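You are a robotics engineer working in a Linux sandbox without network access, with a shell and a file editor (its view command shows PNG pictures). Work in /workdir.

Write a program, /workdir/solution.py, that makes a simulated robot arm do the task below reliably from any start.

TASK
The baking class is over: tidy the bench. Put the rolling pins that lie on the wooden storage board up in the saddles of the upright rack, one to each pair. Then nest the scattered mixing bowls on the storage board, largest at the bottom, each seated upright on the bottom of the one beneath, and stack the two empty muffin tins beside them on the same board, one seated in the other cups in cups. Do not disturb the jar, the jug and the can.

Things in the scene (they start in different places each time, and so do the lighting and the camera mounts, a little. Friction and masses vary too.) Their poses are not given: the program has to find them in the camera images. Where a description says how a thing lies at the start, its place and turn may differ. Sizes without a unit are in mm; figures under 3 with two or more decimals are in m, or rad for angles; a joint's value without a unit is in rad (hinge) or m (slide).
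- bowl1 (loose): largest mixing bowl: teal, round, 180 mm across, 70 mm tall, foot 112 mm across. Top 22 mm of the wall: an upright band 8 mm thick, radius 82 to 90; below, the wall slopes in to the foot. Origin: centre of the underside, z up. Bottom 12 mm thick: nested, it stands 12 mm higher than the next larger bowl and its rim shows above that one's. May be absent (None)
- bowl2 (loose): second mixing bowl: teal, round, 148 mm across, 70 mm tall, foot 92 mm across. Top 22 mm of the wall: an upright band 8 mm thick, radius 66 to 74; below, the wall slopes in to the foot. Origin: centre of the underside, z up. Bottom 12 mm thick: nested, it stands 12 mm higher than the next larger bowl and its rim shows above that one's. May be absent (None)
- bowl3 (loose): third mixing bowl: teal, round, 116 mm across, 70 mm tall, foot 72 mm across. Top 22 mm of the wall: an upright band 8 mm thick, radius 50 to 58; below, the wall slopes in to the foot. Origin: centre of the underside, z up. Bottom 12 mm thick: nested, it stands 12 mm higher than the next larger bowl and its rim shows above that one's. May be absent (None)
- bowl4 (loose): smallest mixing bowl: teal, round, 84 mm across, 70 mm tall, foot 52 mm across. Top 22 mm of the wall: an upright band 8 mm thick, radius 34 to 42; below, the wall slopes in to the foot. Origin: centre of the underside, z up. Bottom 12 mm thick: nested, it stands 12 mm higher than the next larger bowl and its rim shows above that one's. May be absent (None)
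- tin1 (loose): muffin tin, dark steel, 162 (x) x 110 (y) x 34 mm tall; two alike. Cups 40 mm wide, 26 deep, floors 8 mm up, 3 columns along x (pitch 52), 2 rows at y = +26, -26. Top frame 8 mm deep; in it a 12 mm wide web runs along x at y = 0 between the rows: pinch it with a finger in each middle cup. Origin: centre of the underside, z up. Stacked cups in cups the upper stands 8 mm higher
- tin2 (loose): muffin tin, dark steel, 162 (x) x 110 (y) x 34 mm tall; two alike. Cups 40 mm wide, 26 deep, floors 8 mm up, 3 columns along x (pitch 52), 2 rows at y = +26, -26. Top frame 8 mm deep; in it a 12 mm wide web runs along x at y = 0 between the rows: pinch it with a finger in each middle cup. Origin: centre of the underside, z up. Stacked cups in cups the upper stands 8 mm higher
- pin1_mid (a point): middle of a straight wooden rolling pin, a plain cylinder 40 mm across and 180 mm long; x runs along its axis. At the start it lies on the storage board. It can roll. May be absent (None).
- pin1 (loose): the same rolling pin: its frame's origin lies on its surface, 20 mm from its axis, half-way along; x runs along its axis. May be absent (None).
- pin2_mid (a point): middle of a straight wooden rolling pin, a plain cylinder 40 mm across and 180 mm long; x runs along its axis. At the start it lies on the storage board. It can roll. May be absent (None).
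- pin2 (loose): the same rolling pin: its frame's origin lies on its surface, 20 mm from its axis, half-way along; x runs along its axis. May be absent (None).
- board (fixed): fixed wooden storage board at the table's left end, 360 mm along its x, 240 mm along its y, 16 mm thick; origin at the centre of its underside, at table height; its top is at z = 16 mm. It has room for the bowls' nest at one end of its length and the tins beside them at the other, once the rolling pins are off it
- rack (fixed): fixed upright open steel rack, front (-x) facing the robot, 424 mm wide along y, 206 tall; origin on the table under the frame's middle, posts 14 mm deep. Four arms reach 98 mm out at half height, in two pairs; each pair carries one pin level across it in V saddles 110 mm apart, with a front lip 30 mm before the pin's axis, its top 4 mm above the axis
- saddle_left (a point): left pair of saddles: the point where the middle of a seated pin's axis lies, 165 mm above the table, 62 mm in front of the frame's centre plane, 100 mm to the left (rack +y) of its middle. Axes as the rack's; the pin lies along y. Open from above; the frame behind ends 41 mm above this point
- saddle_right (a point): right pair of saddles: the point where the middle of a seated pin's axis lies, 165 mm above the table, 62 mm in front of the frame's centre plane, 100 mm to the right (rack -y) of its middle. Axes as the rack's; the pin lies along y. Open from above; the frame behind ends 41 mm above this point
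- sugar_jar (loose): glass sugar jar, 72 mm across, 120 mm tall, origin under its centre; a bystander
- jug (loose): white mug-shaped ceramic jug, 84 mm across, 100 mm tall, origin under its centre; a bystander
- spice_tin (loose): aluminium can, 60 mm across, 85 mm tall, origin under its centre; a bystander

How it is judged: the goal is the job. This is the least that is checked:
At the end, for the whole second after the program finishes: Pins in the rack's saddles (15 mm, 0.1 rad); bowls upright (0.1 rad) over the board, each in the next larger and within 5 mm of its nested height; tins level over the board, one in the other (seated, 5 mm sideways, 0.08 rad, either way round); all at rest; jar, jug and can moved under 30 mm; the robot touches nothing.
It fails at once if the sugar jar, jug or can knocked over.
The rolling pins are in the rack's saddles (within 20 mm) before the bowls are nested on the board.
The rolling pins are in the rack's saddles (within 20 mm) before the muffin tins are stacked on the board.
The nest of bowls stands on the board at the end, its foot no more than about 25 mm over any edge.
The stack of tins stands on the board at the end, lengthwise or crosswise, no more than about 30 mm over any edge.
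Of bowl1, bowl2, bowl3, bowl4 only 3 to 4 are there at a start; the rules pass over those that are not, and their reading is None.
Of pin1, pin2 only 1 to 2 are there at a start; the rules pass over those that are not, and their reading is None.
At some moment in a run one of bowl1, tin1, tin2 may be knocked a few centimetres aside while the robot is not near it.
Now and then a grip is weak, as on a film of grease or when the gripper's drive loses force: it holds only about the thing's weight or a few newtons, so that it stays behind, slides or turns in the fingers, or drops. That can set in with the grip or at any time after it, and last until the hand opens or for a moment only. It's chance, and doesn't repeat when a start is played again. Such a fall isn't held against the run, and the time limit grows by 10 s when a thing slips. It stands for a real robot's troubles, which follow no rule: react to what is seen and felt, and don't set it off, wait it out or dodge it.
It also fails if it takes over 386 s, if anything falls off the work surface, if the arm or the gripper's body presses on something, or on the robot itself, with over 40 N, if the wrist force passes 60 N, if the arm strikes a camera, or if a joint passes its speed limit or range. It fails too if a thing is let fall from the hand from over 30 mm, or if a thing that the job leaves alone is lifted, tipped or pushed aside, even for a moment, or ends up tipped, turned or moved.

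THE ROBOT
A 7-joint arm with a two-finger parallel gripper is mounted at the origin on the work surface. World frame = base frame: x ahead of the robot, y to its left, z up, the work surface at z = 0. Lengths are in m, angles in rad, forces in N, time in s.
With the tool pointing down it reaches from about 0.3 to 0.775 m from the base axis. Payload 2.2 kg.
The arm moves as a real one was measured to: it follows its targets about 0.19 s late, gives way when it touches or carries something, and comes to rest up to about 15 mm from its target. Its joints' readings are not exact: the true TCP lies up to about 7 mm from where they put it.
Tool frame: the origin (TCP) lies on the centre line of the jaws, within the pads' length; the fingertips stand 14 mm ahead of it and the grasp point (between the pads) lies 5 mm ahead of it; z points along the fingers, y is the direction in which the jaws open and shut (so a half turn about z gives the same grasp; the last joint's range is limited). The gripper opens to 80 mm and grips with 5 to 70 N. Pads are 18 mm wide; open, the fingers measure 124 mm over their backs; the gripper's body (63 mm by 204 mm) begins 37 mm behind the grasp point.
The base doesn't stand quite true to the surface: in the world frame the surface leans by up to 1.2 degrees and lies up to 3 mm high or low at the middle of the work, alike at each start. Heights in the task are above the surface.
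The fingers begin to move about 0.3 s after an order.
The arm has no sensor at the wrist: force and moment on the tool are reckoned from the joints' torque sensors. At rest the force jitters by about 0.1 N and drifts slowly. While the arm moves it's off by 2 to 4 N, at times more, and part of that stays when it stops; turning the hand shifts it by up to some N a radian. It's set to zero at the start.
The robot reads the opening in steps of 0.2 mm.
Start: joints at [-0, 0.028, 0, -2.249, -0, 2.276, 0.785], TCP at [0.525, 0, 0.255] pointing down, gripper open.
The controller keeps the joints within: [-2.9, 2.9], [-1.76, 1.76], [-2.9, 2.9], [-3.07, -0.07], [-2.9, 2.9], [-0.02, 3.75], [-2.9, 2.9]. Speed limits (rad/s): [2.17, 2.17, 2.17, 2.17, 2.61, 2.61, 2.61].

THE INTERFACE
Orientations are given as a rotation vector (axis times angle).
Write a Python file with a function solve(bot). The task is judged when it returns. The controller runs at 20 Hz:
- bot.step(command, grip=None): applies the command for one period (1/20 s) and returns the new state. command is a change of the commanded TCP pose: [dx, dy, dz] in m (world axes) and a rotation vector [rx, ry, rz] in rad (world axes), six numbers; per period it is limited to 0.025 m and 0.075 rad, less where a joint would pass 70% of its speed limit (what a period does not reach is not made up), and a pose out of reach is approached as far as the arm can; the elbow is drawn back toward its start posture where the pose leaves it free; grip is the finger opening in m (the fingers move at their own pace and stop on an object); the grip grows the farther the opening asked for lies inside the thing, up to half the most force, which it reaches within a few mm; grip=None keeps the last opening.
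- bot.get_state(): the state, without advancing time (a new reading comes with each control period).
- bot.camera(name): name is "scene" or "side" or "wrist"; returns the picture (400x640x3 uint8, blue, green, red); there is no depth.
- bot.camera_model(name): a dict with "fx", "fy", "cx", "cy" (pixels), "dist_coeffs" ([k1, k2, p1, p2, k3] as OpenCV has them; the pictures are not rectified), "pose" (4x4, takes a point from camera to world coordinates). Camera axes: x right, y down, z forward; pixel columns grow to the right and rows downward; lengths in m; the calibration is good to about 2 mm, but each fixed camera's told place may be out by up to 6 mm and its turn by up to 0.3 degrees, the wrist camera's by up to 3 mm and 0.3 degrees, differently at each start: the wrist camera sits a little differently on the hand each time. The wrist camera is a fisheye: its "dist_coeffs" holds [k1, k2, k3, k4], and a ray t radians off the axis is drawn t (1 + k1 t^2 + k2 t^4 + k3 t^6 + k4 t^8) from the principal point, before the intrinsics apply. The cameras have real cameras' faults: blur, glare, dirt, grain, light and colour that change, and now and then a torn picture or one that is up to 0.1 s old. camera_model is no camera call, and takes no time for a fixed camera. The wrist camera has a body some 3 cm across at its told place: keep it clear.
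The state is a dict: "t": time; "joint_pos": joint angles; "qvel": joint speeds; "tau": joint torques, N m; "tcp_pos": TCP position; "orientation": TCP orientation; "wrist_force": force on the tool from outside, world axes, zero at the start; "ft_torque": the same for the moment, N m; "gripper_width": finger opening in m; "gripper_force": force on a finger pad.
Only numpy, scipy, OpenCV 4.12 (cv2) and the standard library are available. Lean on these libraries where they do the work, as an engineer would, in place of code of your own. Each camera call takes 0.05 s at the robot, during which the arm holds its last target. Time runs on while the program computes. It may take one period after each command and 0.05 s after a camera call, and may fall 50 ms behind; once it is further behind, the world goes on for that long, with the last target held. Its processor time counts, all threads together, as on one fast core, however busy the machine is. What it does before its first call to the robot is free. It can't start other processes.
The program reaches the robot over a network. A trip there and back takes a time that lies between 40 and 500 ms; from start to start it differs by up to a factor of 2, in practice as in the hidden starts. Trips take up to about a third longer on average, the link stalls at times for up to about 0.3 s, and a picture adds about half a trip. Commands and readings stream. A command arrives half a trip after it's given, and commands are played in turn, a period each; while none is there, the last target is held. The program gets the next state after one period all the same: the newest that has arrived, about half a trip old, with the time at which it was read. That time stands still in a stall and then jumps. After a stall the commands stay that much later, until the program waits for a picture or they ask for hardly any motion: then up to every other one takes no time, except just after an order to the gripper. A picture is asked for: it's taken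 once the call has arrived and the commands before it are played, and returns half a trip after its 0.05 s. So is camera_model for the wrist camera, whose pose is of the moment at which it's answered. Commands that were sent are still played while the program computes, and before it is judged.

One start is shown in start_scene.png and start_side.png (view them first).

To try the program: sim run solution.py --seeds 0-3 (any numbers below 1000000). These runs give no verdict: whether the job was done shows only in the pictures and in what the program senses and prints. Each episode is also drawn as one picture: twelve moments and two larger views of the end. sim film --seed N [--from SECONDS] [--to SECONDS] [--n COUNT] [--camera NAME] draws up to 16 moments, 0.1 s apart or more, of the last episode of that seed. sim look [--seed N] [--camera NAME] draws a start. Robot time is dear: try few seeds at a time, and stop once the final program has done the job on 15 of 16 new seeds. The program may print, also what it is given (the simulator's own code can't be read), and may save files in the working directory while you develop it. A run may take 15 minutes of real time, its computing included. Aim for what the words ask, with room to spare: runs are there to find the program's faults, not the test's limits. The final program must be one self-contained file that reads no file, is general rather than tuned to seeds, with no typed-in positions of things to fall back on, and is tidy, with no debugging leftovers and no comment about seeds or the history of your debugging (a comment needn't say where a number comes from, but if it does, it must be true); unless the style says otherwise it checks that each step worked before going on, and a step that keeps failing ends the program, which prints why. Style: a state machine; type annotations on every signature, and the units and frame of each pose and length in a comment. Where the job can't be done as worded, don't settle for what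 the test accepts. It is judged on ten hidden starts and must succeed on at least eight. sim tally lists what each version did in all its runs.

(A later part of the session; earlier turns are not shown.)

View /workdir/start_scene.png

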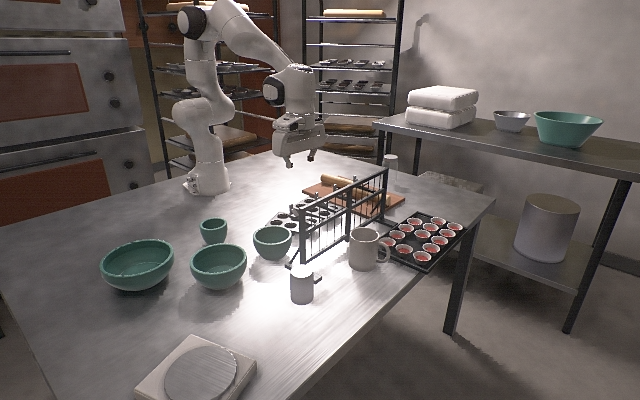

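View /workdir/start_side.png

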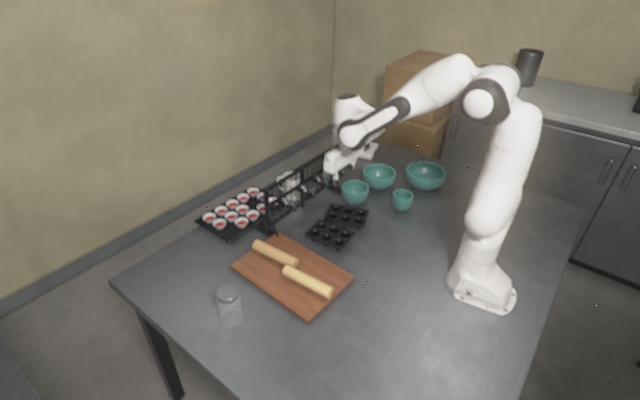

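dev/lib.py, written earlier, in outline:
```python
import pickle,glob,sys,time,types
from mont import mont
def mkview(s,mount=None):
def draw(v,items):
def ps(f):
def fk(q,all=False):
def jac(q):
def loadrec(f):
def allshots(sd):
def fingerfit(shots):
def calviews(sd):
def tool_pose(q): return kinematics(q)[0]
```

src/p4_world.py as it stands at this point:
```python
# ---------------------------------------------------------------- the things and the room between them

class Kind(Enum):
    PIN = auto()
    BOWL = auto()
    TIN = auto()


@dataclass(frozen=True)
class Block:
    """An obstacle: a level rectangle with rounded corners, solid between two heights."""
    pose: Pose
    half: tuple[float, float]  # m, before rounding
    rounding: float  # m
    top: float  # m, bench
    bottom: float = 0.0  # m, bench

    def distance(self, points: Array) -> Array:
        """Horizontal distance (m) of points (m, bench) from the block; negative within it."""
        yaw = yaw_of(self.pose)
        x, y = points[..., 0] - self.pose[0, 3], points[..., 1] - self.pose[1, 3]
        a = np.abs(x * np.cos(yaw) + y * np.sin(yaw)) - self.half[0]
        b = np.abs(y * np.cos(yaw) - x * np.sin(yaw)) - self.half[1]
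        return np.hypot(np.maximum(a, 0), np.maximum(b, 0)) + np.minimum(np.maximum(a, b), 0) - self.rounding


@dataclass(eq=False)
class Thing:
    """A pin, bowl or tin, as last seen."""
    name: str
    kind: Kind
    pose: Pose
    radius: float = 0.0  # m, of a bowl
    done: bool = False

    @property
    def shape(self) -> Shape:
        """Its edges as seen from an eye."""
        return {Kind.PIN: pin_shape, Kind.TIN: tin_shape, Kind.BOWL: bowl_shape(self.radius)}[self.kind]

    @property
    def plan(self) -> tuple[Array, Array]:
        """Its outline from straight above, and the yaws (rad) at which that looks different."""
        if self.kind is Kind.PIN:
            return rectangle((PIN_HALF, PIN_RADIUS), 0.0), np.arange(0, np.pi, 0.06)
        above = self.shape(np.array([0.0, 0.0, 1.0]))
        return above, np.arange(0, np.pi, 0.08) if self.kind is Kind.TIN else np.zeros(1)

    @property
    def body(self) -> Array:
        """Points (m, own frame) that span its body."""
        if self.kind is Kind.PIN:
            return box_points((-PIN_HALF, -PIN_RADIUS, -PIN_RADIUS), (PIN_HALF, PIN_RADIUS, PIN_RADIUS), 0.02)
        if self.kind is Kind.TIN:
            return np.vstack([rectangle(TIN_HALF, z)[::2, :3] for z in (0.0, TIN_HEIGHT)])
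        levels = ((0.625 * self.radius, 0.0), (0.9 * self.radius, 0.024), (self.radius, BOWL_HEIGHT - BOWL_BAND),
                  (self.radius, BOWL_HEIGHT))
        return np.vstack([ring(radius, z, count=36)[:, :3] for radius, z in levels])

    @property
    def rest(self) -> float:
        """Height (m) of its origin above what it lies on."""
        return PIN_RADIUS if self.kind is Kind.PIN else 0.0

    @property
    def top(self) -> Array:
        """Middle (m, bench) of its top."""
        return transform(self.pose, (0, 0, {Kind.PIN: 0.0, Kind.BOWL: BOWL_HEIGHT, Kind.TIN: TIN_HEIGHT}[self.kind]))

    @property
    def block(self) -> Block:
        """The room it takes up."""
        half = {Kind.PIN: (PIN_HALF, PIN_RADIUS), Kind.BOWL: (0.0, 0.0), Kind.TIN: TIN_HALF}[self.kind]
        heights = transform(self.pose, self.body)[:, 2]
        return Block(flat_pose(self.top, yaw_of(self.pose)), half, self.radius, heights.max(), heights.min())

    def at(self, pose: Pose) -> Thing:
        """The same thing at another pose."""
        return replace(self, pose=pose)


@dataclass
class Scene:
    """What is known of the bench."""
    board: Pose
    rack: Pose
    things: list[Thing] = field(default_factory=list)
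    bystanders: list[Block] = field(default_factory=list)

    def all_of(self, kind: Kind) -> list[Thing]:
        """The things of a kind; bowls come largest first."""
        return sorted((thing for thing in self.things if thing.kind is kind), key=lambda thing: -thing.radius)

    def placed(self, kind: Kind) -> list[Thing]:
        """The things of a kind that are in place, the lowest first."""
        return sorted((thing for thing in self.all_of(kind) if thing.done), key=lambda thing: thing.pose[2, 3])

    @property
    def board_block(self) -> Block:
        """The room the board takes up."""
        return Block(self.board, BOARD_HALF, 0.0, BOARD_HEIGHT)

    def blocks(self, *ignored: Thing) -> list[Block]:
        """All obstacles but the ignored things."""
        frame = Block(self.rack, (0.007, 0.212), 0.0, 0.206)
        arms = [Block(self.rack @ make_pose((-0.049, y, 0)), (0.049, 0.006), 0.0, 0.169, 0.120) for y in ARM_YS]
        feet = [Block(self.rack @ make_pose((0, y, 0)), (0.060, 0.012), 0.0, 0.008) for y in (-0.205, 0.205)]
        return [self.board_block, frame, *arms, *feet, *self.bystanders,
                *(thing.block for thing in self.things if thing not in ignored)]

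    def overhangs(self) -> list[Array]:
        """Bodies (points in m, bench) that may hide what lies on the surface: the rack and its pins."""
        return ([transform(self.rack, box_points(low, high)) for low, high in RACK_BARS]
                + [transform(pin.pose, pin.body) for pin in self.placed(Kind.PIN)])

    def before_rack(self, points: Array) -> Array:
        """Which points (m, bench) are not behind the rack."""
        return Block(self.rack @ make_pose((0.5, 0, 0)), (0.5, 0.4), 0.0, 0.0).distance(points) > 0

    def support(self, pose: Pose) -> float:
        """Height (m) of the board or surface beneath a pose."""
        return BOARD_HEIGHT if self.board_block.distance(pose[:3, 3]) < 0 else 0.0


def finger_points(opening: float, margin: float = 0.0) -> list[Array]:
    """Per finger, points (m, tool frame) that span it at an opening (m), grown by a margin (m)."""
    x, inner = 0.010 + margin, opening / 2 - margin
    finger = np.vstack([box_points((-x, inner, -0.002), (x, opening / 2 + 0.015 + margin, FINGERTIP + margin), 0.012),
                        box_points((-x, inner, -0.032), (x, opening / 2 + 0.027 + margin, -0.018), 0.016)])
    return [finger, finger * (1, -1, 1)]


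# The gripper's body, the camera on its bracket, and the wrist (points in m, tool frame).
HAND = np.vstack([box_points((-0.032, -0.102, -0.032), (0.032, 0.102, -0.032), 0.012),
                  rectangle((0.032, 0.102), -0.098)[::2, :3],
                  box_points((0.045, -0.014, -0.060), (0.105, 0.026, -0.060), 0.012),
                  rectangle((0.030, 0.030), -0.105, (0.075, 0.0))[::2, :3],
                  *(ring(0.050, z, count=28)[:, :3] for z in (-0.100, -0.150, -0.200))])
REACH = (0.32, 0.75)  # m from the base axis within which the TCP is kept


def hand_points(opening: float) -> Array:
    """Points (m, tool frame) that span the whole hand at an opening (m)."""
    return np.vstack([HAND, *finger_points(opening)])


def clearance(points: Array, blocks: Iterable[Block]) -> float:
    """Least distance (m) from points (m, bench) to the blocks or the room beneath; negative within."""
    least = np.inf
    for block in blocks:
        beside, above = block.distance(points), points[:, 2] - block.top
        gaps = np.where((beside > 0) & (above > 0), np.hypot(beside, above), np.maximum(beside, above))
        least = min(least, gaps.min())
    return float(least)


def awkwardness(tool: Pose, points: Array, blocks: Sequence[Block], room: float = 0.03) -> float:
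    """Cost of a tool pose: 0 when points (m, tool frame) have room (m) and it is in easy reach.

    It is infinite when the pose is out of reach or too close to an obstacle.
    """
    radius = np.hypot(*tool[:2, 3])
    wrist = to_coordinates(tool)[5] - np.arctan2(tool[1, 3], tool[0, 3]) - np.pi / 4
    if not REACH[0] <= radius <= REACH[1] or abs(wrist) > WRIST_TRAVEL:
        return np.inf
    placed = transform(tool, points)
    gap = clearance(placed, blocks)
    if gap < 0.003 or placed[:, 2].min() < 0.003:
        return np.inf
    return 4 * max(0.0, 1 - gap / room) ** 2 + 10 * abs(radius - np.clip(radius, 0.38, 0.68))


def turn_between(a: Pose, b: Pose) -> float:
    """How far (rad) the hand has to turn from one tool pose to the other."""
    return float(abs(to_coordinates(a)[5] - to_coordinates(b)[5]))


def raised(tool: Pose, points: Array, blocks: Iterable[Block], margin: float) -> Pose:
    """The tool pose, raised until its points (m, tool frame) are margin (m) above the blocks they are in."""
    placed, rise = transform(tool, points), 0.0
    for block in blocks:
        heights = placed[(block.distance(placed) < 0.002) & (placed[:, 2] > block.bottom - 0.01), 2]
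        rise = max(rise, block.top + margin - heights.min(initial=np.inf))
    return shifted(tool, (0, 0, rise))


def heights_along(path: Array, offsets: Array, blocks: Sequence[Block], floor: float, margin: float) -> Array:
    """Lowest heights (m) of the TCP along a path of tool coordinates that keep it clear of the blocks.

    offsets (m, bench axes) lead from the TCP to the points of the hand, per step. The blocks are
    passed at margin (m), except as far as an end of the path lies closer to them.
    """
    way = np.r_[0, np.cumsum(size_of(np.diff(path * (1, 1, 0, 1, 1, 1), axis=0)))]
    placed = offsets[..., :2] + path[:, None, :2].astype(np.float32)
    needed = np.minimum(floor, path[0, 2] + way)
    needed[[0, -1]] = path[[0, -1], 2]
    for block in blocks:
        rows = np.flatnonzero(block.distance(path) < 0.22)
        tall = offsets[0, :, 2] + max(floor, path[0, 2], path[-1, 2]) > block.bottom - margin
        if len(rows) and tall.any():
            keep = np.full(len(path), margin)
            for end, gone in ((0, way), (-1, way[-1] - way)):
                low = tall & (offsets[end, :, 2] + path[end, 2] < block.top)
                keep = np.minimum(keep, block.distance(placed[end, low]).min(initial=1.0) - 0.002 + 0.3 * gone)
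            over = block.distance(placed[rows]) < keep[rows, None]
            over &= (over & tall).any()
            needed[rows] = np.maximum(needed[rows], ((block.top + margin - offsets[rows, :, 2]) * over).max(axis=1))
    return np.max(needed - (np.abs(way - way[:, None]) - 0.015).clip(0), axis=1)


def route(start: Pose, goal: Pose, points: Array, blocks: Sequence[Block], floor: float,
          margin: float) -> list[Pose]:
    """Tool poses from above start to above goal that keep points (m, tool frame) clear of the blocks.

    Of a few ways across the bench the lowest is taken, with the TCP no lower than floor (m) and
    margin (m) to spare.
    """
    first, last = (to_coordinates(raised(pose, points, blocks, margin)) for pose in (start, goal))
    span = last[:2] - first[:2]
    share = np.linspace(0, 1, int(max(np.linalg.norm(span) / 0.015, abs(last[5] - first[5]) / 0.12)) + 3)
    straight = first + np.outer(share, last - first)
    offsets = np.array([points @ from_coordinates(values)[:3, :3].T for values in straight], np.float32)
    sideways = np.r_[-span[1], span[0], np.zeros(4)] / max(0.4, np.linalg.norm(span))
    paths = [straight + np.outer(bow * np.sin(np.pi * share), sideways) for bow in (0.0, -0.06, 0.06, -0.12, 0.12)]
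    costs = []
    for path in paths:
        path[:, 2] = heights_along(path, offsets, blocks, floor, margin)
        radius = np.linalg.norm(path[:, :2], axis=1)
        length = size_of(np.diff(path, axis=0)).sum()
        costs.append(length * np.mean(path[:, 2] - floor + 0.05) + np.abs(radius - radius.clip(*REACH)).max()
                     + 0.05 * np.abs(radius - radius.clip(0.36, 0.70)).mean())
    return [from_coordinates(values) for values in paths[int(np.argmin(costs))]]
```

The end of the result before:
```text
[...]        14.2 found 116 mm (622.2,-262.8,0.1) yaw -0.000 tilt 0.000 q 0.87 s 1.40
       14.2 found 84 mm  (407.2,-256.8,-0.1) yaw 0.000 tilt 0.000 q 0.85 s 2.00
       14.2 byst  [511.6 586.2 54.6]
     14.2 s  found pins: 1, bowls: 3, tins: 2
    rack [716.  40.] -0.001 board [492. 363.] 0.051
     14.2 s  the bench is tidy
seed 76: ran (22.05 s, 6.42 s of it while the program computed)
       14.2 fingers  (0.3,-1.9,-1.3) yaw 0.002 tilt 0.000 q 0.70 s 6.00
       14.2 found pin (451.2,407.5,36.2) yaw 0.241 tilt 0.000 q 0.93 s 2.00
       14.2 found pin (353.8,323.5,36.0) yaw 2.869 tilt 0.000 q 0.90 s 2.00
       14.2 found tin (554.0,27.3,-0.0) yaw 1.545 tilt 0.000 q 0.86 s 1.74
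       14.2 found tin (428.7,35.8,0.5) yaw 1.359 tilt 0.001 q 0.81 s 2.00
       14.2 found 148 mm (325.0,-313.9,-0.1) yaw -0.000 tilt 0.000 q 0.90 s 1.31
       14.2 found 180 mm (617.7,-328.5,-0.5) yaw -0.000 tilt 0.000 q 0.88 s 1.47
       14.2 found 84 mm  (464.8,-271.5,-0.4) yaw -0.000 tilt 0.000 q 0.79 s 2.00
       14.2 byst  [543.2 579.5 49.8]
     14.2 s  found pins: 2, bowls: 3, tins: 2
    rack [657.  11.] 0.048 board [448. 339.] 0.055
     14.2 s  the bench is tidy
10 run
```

```bash
cd /workdir && export OMP_NUM_THREADS=1 OPENBLAS_NUM_THREADS=1; cat > dev/g1.py <<'E'
from lib import *
def bpts(b,step=0.008):
    reach=np.add(b.half,b.rounding)
    g=box_points((*-reach,b.bottom),(*reach,b.top),step)
    core=g[:,:2].clip(-np.array(b.half),b.half);out=np.linalg.norm(g[:,:2]-core,axis=1)
    keep=(g[:,2]==b.top)|(out>b.rounding)|(np.abs(g[:,:2])==reach).any(axis=1)
    g[:,:2]=core+unit(g[:,:2]-core)*np.minimum(out,b.rounding)[:,None]
    return transform(flat_pose((*b.pose[:2,3],0),yaw_of(b.pose)),g[keep])
def parts(o):
    P=[Block(np.eye(4),(.032,.102),0,-.032,-.098),Block(make_pose((.075,.006,0)),(.03,.02),0,-.06,-.105),Block(np.eye(4),(0,0),.05,-.1,-.2)]
    F=[Block(make_pose((0,s*(o+w)/2,0)),(.01,w/2),0,t,-.032) for s in(-1,1) for w,t in((.015,.014),(.027,-.012))]
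    return P,F
rack=flat_pose((.705,.036,0))
P,F=parts(.03);HP=np.vstack([bpts(b,.02) for b in P+F])
for R,xs in((.042,(-.07,-.08,-.095,-.11,-.13)),(.058,(-.086,-.11,-.13))):
 for x in xs:
  for y in(-.08,-.133,-.17):
   row=[]
   for pin in(0,1):
    bowl=Thing('b',Kind.BOWL,rack@make_pose((x,y,0)),R)
    sc=Scene(flat_pose((.49,.35,0)),rack,[Thing('p',Kind.PIN,rack@flat_pose(SADDLES[1],np.pi/2))]*pin)
    ob=np.vstack([bpts(b) for b in sc.blocks()[1:]]);ob=ob[np.linalg.norm(ob[:,:2]-bowl.pose[:2,3],axis=1)<.17]
    own=transform(bowl.pose,ring(R,.07)[:,:3])
    for mis in((0,),(0,-.4,.4)):
     best=(-1,)
     for yaw,m,p,fl in itertools.product(np.arange(0,2*np.pi,np.pi/12),mis,(-.8,-.65,-.5,-.35,0,.35,.5,.65,.8),(0,np.pi)):
      T=bowl.pose@flat_pose((0,0,0),yaw)@hand_pose((0,R-.004,.07-.011),fl+m,p)@make_pose((0,0,-.014))
      if T[0,2]<-.01 or abs(wrist_angle(T))>2.75: continue
      I=np.linalg.inv(T);low=transform(T,HP)[:,2].min()
      if low<.005 or clearance(transform(I,own),P)<0: continue
      g=min(clearance(transform(I,ob),P+F),.03)
      s=g-.01*abs(p)
      if s>best[0]: best=(s,g,yaw,m,p,fl,low)
     row.append('%5.1f y%.1f m%4.1f p%5.2f f%d lo%3.0f'%(best[1]*1e3,best[2],best[3],best[4],best[5]>0,best[6]*1e3))
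   print(R,x,y,' | '.join(row),flush=True)
E
cd dev && time python3 g1.py
```

```bash
cd /workdir && export OMP_NUM_THREADS=1; cat > dev/v1.py <<'E'
from lib import *
ims=[]
for sd in (6,7,16,28,35,38,50,57,60,62,66,76):
    d=pickle.load(open(f'data/r_{sd}.pkl','rb'));w=[s for s in d['shots'] if s['c']=='wrist']
    im=w[2]['im'].astype(float);im=(255*(im/np.percentile(im,98)).clip(0,1)**.7).astype('uint8');cv2.putText(im,str(sd),(5,25),0,.8,(0,255,255),2);ims.append(im)
mont(ims,3)
E
python3 dev/v1.py
```

View /workdir/m.png

```text
0.042 -0.07 -0.08  -3.0 y1.6 m 0.0 p 0.00 f0 lo 59 |  -3.0 y1.6 m 0.0 p 0.00 f0 lo 59 |  -4.6 y0.3 m 0.0 p-0.80 f1 lo 35 |  -0.8 y2.6 m 0.4 p-0.80 f0 lo 35
0.042 -0.07 -0.133  -4.3 y1.8 m 0.0 p-0.35 f0 lo 56 |   4.1 y2.6 m 0.4 p-0.80 f0 lo 35 |  -4.2 y2.9 m 0.0 p-0.80 f0 lo 35 |   4.1 y2.6 m 0.4 p-0.80 f0 lo 35
0.042 -0.07 -0.17   7.4 y1.0 m 0.0 p-0.80 f1 lo 35 |  16.5 y3.7 m 0.4 p-0.80 f0 lo 35 |   7.4 y1.0 m 0.0 p-0.80 f1 lo 35 |  16.5 y3.7 m 0.4 p-0.80 f0 lo 35
0.042 -0.08 -0.08  -3.0 y1.6 m 0.0 p 0.00 f0 lo 59 |   4.0 y1.8 m-0.4 p 0.00 f1 lo 59 |  -0.8 y0.0 m 0.0 p-0.80 f1 lo 35 |   6.1 y2.6 m 0.4 p-0.80 f0 lo 35
0.042 -0.08 -0.133   2.5 y2.9 m 0.0 p-0.80 f0 lo 35 |  11.3 y2.6 m 0.4 p-0.80 f0 lo 35 |   2.5 y2.9 m 0.0 p-0.80 f0 lo 35 |  11.3 y2.6 m 0.4 p-0.80 f0 lo 35
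0.042 -0.08 -0.17  14.3 y1.3 m 0.0 p-0.80 f1 lo 35 |  22.7 y1.6 m-0.4 p-0.80 f1 lo 35 |  14.3 y1.3 m 0.0 p-0.80 f1 lo 35 |  22.7 y1.6 m-0.4 p-0.80 f1 lo 35
0.042 -0.095 -0.08   9.8 y0.0 m 0.0 p-0.80 f1 lo 35 |  18.5 y2.6 m 0.4 p-0.80 f0 lo 35 |   9.8 y0.0 m 0.0 p-0.80 f1 lo 35 |  18.5 y2.6 m 0.4 p-0.80 f0 lo 35
0.042 -0.095 -0.133  13.4 y2.9 m 0.0 p-0.80 f0 lo 35 |  20.0 y0.5 m-0.4 p-0.80 f1 lo 35 |  13.4 y2.9 m 0.0 p-0.80 f0 lo 35 |  20.0 y0.5 m-0.4 p-0.80 f1 lo 35
0.042 -0.095 -0.17  20.6 y1.6 m 0.0 p-0.80 f1 lo 35 |  30.0 y1.6 m-0.4 p-0.80 f1 lo 35 |  18.6 y1.3 m 0.0 p-0.80 f1 lo 35 |  30.0 y1.6 m-0.4 p-0.80 f1 lo 35
0.042 -0.11 -0.08  23.5 y0.0 m 0.0 p-0.80 f1 lo 35 |  30.0 y2.6 m 0.4 p-0.80 f0 lo 35 |  23.5 y0.0 m 0.0 p-0.80 f1 lo 35 |  30.0 y2.6 m 0.4 p-0.80 f0 lo 35
0.042 -0.11 -0.133  23.5 y0.0 m 0.0 p-0.80 f1 lo 35 |  30.0 y0.5 m-0.4 p-0.80 f1 lo 35 |  23.5 y0.0 m 0.0 p-0.80 f1 lo 35 |  30.0 y0.5 m-0.4 p-0.80 f1 lo 35
0.042 -0.11 -0.17  25.3 y3.4 m 0.0 p 0.80 f1 lo 52 |  30.0 y0.5 m-0.4 p-0.65 f1 lo 53 |  25.2 y1.0 m 0.0 p-0.80 f1 lo 35 |  30.0 y0.5 m-0.4 p-0.65 f1 lo 53
0.042 -0.13 -0.08  30.0 y0.0 m 0.0 p-0.65 f1 lo 53 |  30.0 y0.5 m-0.4 p-0.50 f1 lo 54 |  30.0 y0.0 m 0.0 p-0.65 f1 lo 53 |  30.0 y0.5 m-0.4 p-0.50 f1 lo 54
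0.042 -0.13 -0.133  30.0 y0.0 m 0.0 p-0.65 f1 lo 53 |  29.6 y0.5 m-0.4 p-0.35 f1 lo 56 |  30.0 y0.0 m 0.0 p-0.65 f1 lo 53 |  29.6 y0.5 m-0.4 p-0.35 f1 lo 56
0.042 -0.13 -0.17  30.0 y0.0 m 0.0 p-0.65 f1 lo 53 |  30.0 y0.5 m-0.4 p-0.35 f1 lo 56 |  30.0 y0.0 m 0.0 p-0.65 f1 lo 53 |  30.0 y0.5 m-0.4 p-0.35 f1 lo 56
0.058 -0.086 -0.08  -3.0 y1.6 m 0.0 p 0.00 f1 lo 59 |  19.5 y0.5 m-0.4 p-0.80 f1 lo 35 |   1.7 y0.3 m 0.0 p-0.65 f1 lo 53 |  19.5 y0.5 m-0.4 p-0.80 f1 lo 35
0.058 -0.086 -0.133   3.9 y1.6 m 0.0 p-0.35 f0 lo 56 |  22.6 y2.6 m 0.4 p-0.80 f0 lo 35 |   1.9 y2.6 m 0.0 p-0.65 f0 lo 53 |  22.6 y2.6 m 0.4 p-0.80 f0 lo 35
0.058 -0.086 -0.17  12.4 y1.6 m 0.0 p 0.65 f0 lo 53 |  30.0 y1.8 m-0.4 p-0.65 f1 lo 53 |   6.3 y1.0 m 0.0 p-0.65 f1 lo 53 |  30.0 y1.6 m-0.4 p-0.80 f1 lo 35
0.058 -0.11 -0.08  21.8 y0.3 m 0.0 p-0.65 f1 lo 53 |  30.0 y0.5 m-0.4 p-0.65 f1 lo 53 |  21.8 y0.3 m 0.0 p-0.65 f1 lo 53 |  30.0 y0.5 m-0.4 p-0.65 f1 lo 53
0.058 -0.11 -0.133  21.4 y2.6 m 0.0 p 0.65 f1 lo 53 |  29.4 y2.6 m 0.4 p-0.50 f0 lo 54 |  21.4 y2.6 m 0.0 p-0.65 f0 lo 53 |  29.4 y2.6 m 0.4 p-0.50 f0 lo 54
0.058 -0.11 -0.17  18.0 y3.7 m 0.0 p 0.65 f1 lo 53 |  29.9 y3.7 m 0.4 p-0.50 f0 lo 54 |  17.9 y0.8 m 0.0 p 0.65 f0 lo 53 |  28.5 y0.5 m-0.4 p-0.50 f1 lo 54
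0.058 -0.13 -0.08  30.0 y0.0 m 0.0 p-0.65 f1 lo 53 |  30.0 y0.5 m-0.4 p-0.35 f1 lo 56 |  30.0 y0.0 m 0.0 p-0.65 f1 lo 53 |  30.0 y0.5 m-0.4 p-0.35 f1 lo 56
0.058 -0.13 -0.133  30.0 y2.6 m 0.0 p-0.50 f0 lo 54 |  30.0 y0.5 m-0.4 p-0.35 f1 lo 56 |  30.0 y2.6 m 0.0 p-0.50 f0 lo 54 |  30.0 y0.5 m-0.4 p-0.35 f1 lo 56
0.058 -0.13 -0.17  30.0 y0.0 m 0.0 p-0.65 f1 lo 53 |  30.0 y0.5 m-0.4 p-0.35 f1 lo 56 |  30.0 y0.0 m 0.0 p-0.65 f1 lo 53 |  30.0 y0.5 m-0.4 p-0.35 f1 lo 56

real	1m12.103s
user	0m58.946s
sys	0m0.933s
```

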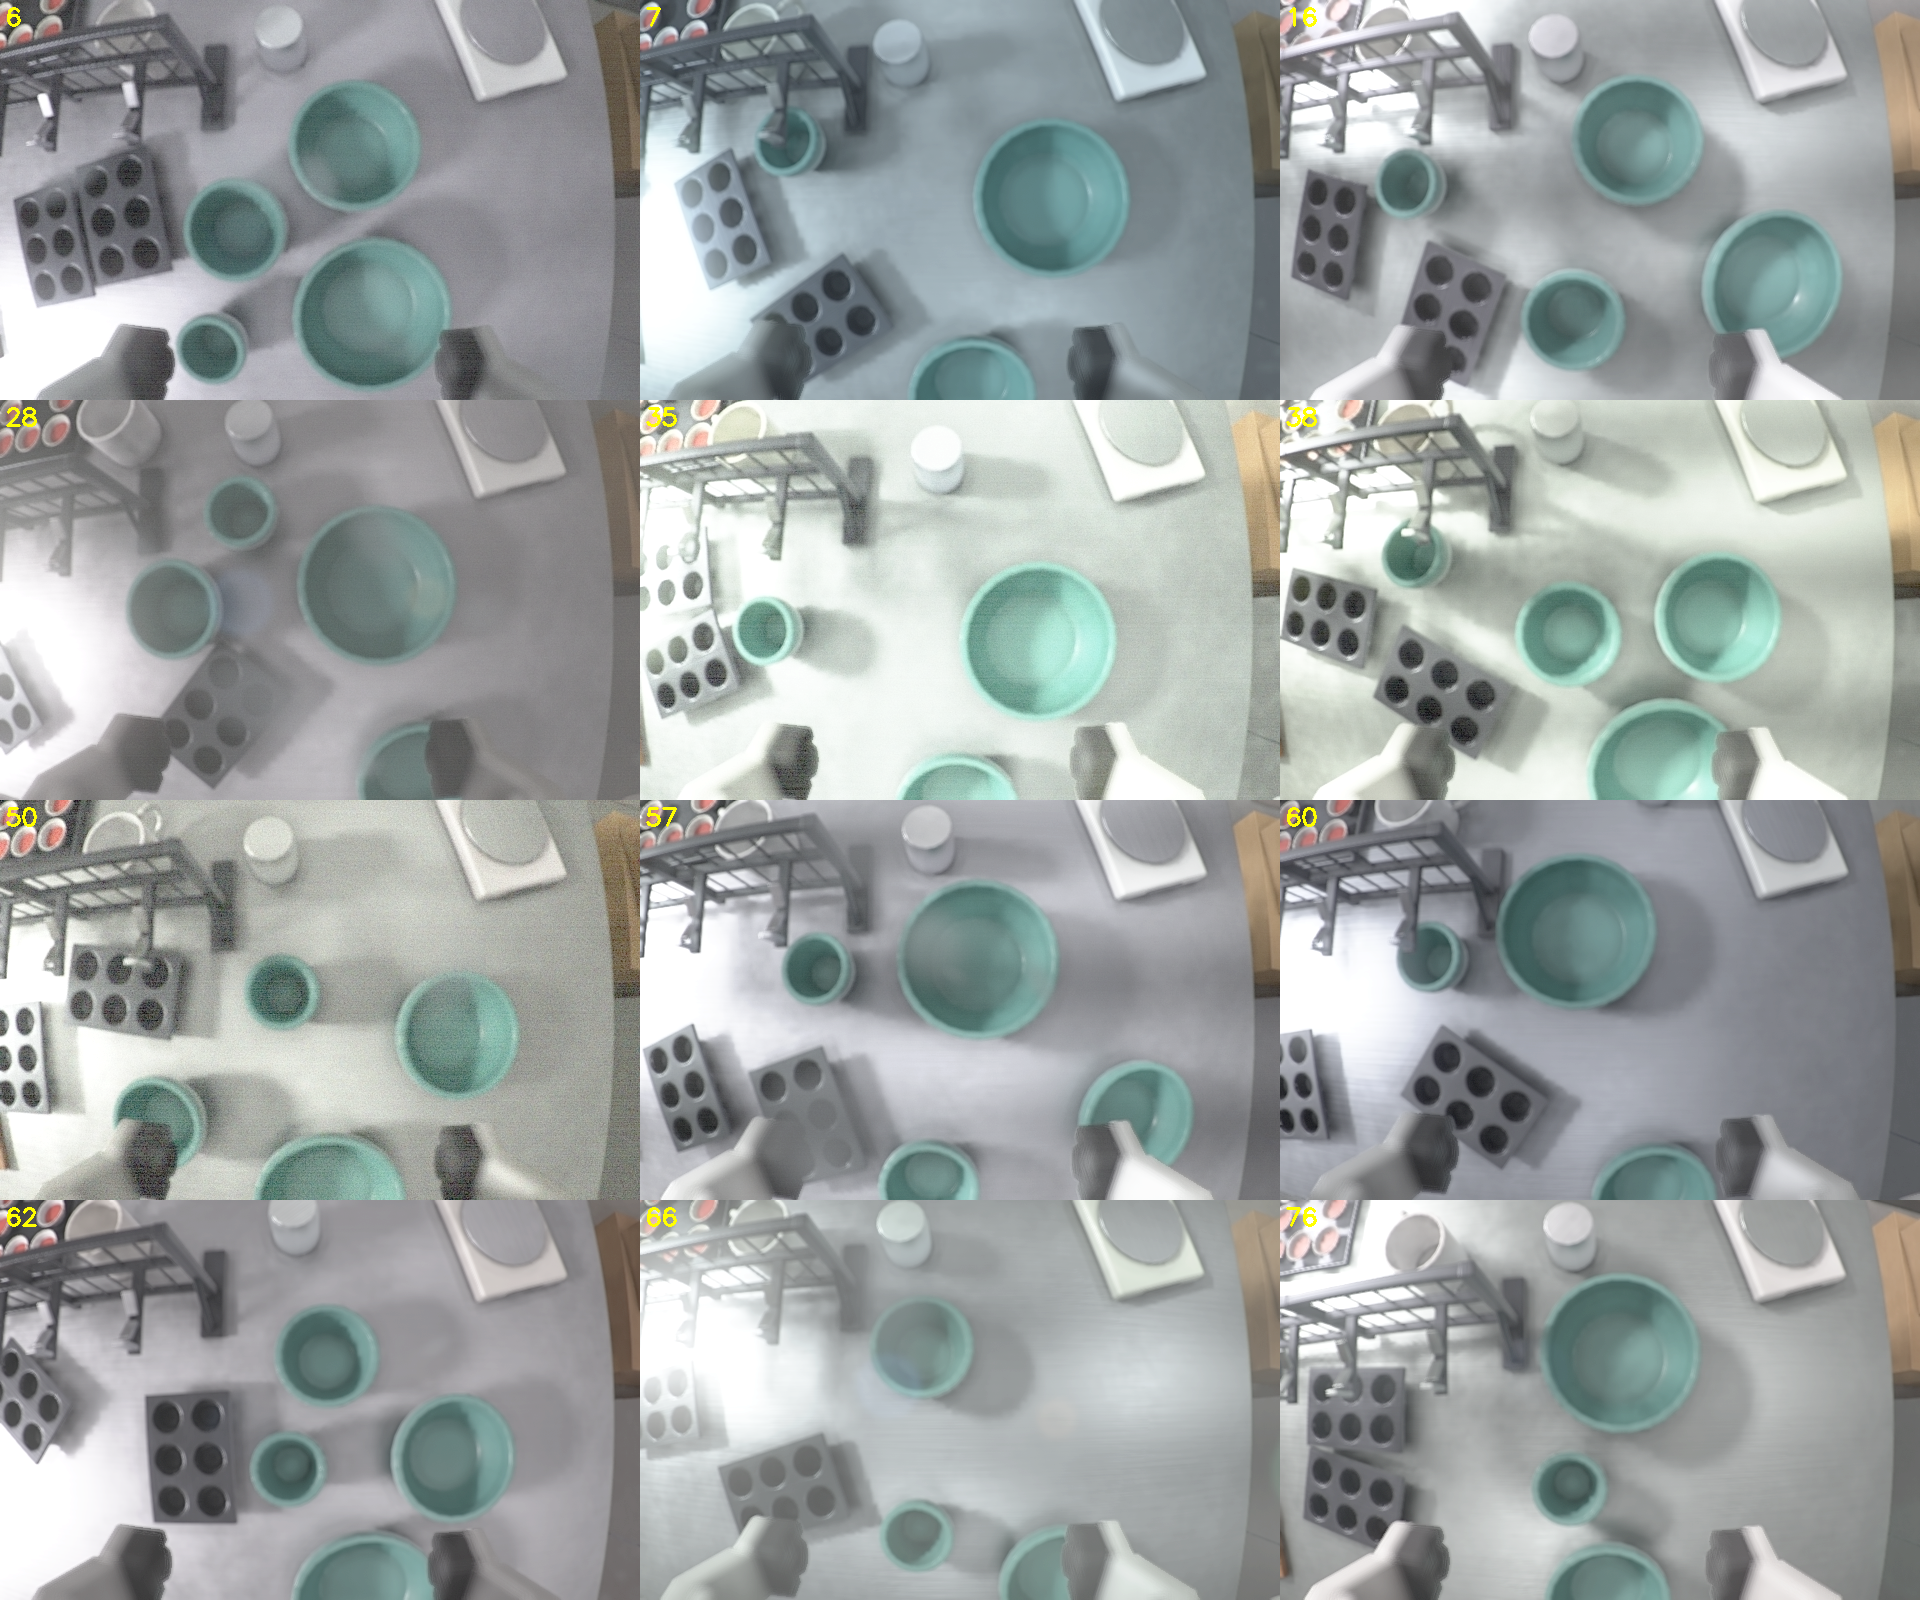

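```bash
cd /workdir && export OMP_NUM_THREADS=1 OPENBLAS_NUM_THREADS=1; cat >> dev/lib.py <<'E'
def surveyed(sd):
    d=pickle.load(open(f'/workdir/data/r_{sd}.pkl','rb'));M=d['extra']['mount'];L={n:Lens(m[0]) for n,m in d['models'].items()}
    ws=[s for s in d['shots'] if s['c']=='wrist'][:len(OVERVIEWS)];views={k:[] for k in('right','middle','left')}
    for (part,_),s in zip(OVERVIEWS,ws):
        T=tool_pose(s['s']['joint_pos']+JOINT_OFFSETS)
        views[part].append(View(s['im'],L['wrist'],T@M).without(transform(T,f) for f in finger_points(.08,.002)))
    views['fixed']=[View(s['im'],L[s['c']],BASE@d['models'][s['c']][0]['pose']) for s in d['shots'] if s['c']!='wrist'][:2]
    return views
SEEDS=(0,1,2,6,7,16,28,35,38,50,57,60,62,66,76)
def dump(s): return dict(board=s.board,rack=s.rack,things=[(t.name,t.kind.name,t.pose,t.radius) for t in s.things],byst=[(b.pose,b.rounding,b.top) for b in s.bystanders])
def scene_of(sd):
    d=pickle.load(open('/workdir/data/scenes.pkl','rb'))[sd]
    return Scene(d['board'],d['rack'],[Thing(n,Kind[k],p,r) for n,k,p,r in d['things']],[Block(p,(0,0),r,h) for p,r,h in d['byst']])
E
cat > dev/k2.py <<'E'
from lib import *
out={}
for sd in SEEDS:
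    try: v=surveyed(sd)
    except Exception as e: print(sd,repr(e));continue
    t=time.process_time();s=read_scene(**v);out[sd]=dump(s)
    print(sd,'%.1fs'%(time.process_time()-t),[len(s.all_of(k)) for k in Kind],[(b.pose[:2,3]*1e3).round().tolist() for b in s.bystanders])
pickle.dump(out,open('/workdir/data/scenes.pkl','wb'))
E
python3 dev/k2.py; cat > dev/k3.py <<'E'
from lib import *
ims=[]
for sd in (6,16,28,50,66,38):
    v=surveyed(sd);s=scene_of(sd);p=transform(s.board,(0.03,0.21,0.07))
    if s.bystanders: p=s.bystanders[0].pose[:3,3]+(0,0,.07)
    for w in v['left']+v['fixed']:
        c=w.project(p);r=w.matrix[0,0]*.1/np.linalg.norm(w.pose[:3,3]-p)
        im=cv2.warpAffine(draw(w,[]),np.array([[150/r,0,150-c[0]*150/r],[0,150/r,150-c[1]*150/r]]),(300,300));ims.append(im)
mont(ims,4)
E
python3 dev/k3.py
```

View /workdir/m.png

```text
0 11.8s [1, 4, 2] [[470.0, 535.0]]
1 3.3s [1, 4, 2] [[512.0, 582.0]]
2 3.7s [1, 4, 2] [[720.0, -237.0], [539.0, 572.0]]
6 2.6s [1, 4, 2] [[520.0, 544.0]]
7 2.7s [2, 3, 2] [[499.0, 526.0]]
16 8.9s [2, 4, 2] []
28 2.8s [2, 4, 2] [[538.0, 649.0]]
35 5.2s [1, 3, 2] [[526.0, 541.0]]
38 6.7s [2, 4, 2] [[509.0, 560.0]]
50 6.7s [2, 4, 2] [[549.0, 570.0], [570.0, -356.0]]
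57 2.6s [1, 4, 2] [[526.0, 561.0]]
60 2.6s [1, 3, 2] [[858.0, -371.0], [484.0, 567.0]]
62 3.4s [2, 4, 2] [[529.0, 595.0]]
66 3.0s [1, 3, 2] [[512.0, 586.0]]
76 2.8s [2, 3, 2] [[543.0, 580.0]]
```

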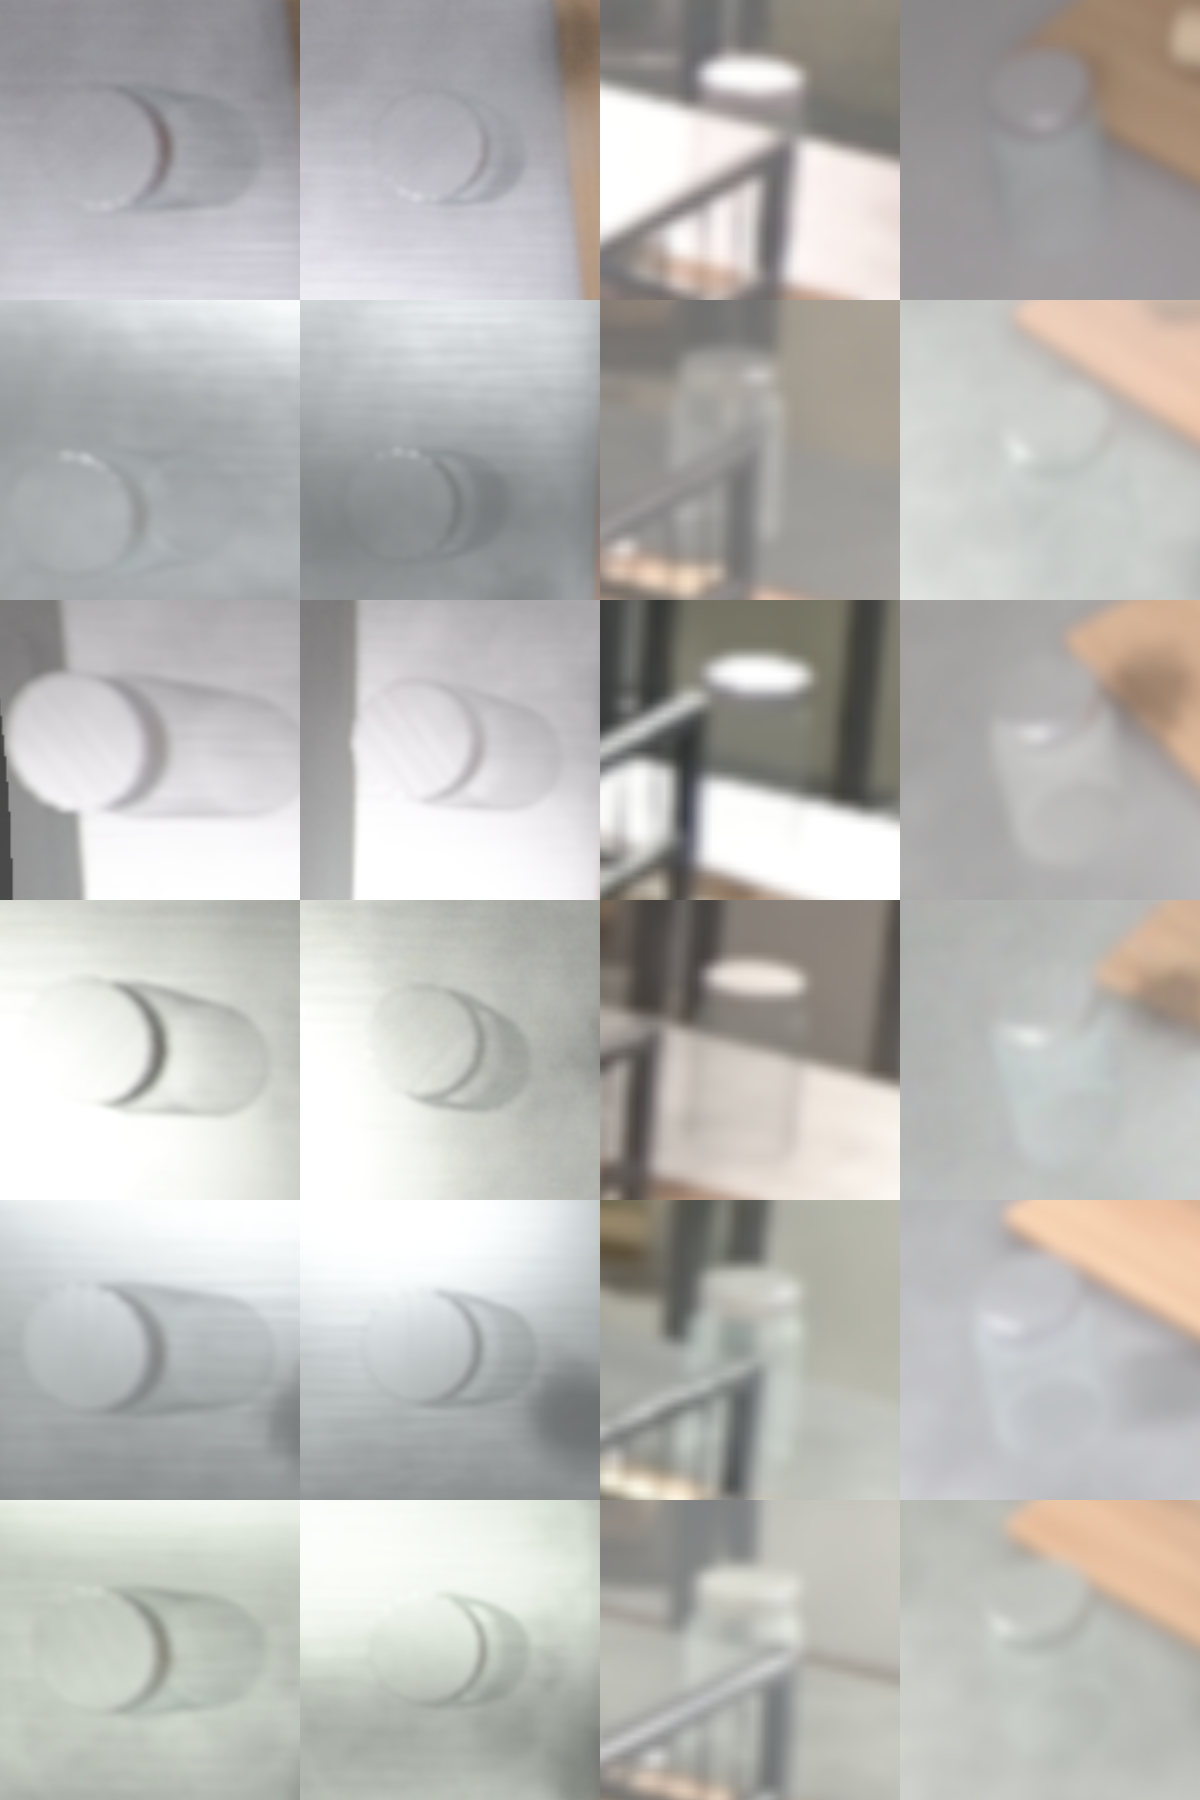

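```bash
cd /workdir && export OMP_NUM_THREADS=1 OPENBLAS_NUM_THREADS=1; sed -i 's/(0.5, 0.4), 0.0, 0.0).distance/(0.5, 0.24), 0.0, 0.0).distance/' src/p4_world.py; cat > dev/k4.py <<'E'
from lib import *
for sd in SEEDS:
    v=surveyed(sd);scene=scene_of(sd);scene.bystanders=[]
    views=[v['right'][-1],*v['left'],*v['fixed']]
    bodies = scene.overhangs() + [transform(thing.pose, thing.body) for thing in scene.things]
    views = [view.without(bodies) for view in views]
    room = np.min([block.distance(CELLS) for block in scene.blocks()], axis=0)
    where = scene.before_rack(CELLS) & (room < 0.15) & (np.linalg.norm(CELLS, axis=2) > REACH[0])
    found = []
    for name,(radius, height) in BYSTANDERS.items():
        outline = np.vstack([ring(radius, height), ring(radius, 0.0, count=36)])
        for start in search(views, outline, 0.0, [0.0], where & (room > radius), 6, 0.02):
            fit = refine(views, cylinder_shape(radius, height), start, (0.004, 0.001, 0.002, 0.001), 4.0)
            found.append((fit.merit, fit.pose,name,fit.seen))
    keep=[]
    for m,p,n,s in sorted(found,key=lambda x:-x[0]):
        if all(spacing(p,k[1])>.084 for k in keep): keep.append((m,p,n,s))
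    print(sd,'med %.2f'%np.median([f[0] for f in found]),' '.join(f'{n}({p[0,3]*1e3:.0f},{p[1,3]*1e3:.0f}){m:.2f}/{s:.1f}' for m,p,n,s in keep[:6]))
E
python3 dev/k4.py
```

```text
0 med 0.34 can(758,-281)0.60/2.4 can(860,346)0.53/2.0 jar(470,535)0.46/3.7 jug(796,415)0.30/2.1 jug(715,337)0.29/2.3 jug(702,-421)0.25/2.7
1 med 0.31 can(865,345)0.59/2.0 jar(512,582)0.47/3.7 can(778,-219)0.38/1.6 jug(425,-354)0.35/1.3 jug(587,-163)0.26/1.3 can(508,-334)0.26/1.2
2 med 0.31 can(720,-237)0.62/1.8 jar(539,572)0.48/3.7 can(629,-241)0.32/1.4 can(811,389)0.31/2.0 jar(815,-421)0.30/2.1 jug(847,-262)0.27/1.3
6 med 0.34 can(759,-253)0.60/1.8 jug(823,350)0.57/2.0 jar(520,544)0.55/3.6 can(821,-316)0.36/1.6 jar(862,-194)0.31/1.4 jug(753,-430)0.31/2.5
7 med 0.37 can(851,282)0.61/2.0 jar(499,526)0.55/3.5 can(745,-233)0.55/1.6 can(811,386)0.38/2.0 jug(735,323)0.27/2.5 jug(710,-493)0.27/2.5
16 med 0.27 can(853,278)0.56/2.0 can(753,-251)0.49/1.8 can(815,386)0.41/2.0 jar(490,570)0.39/3.6 can(780,-391)0.28/2.3 jug(482,-373)0.28/1.6
28 med 0.33 can(774,-221)0.69/2.1 jar(538,649)0.50/3.6 can(866,403)0.40/2.0 can(857,-134)0.33/1.6 jar(764,-491)0.30/2.6 jar(770,423)0.26/2.2
35 med 0.34 can(737,-277)0.59/2.1 can(859,323)0.54/2.0 jar(526,541)0.52/3.6 can(792,375)0.38/2.1 jar(867,-227)0.30/1.4 jar(273,492)0.25/2.5
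38 med 0.38 can(778,-252)0.59/1.5 jar(509,560)0.53/3.5 jug(787,295)0.47/2.0 can(867,366)0.46/2.0 jug(772,379)0.39/2.2 can(838,-318)0.35/1.2
50 med 0.41 jar(549,570)0.60/4.0 can(742,-244)0.56/1.6 jug(808,293)0.45/2.1 jar(557,-170)0.37/1.5 jar(769,426)0.37/2.2 can(810,-302)0.37/1.5
57 med 0.35 can(754,-267)0.60/1.9 jar(526,561)0.55/3.7 jug(795,357)0.44/2.1 jug(822,-325)0.37/1.6 jar(732,297)0.35/2.2 jar(747,-413)0.26/2.1
60 med 0.38 can(858,-371)0.67/1.6 jug(803,301)0.58/2.1 jar(484,567)0.55/3.6 can(802,391)0.42/2.0 jug(720,325)0.34/2.1 jar(271,422)0.22/2.8
62 med 0.41 can(792,-273)0.66/1.7 can(858,293)0.63/2.0 jar(529,595)0.55/3.8 jug(793,369)0.40/2.1 can(735,298)0.37/2.0 jar(686,-249)0.28/1.9
66 med 0.37 can(772,-238)0.57/1.5 can(896,310)0.55/2.0 jar(512,586)0.55/3.8 jug(784,371)0.48/2.2 jug(824,-319)0.35/1.5 jar(577,-344)0.32/2.0
76 med 0.29 can(768,-270)0.68/1.7 can(855,258)0.63/2.1 jar(543,580)0.50/4.0 can(759,325)0.34/2.4 jug(674,283)0.28/2.9 jug(745,-436)0.27/2.4
```

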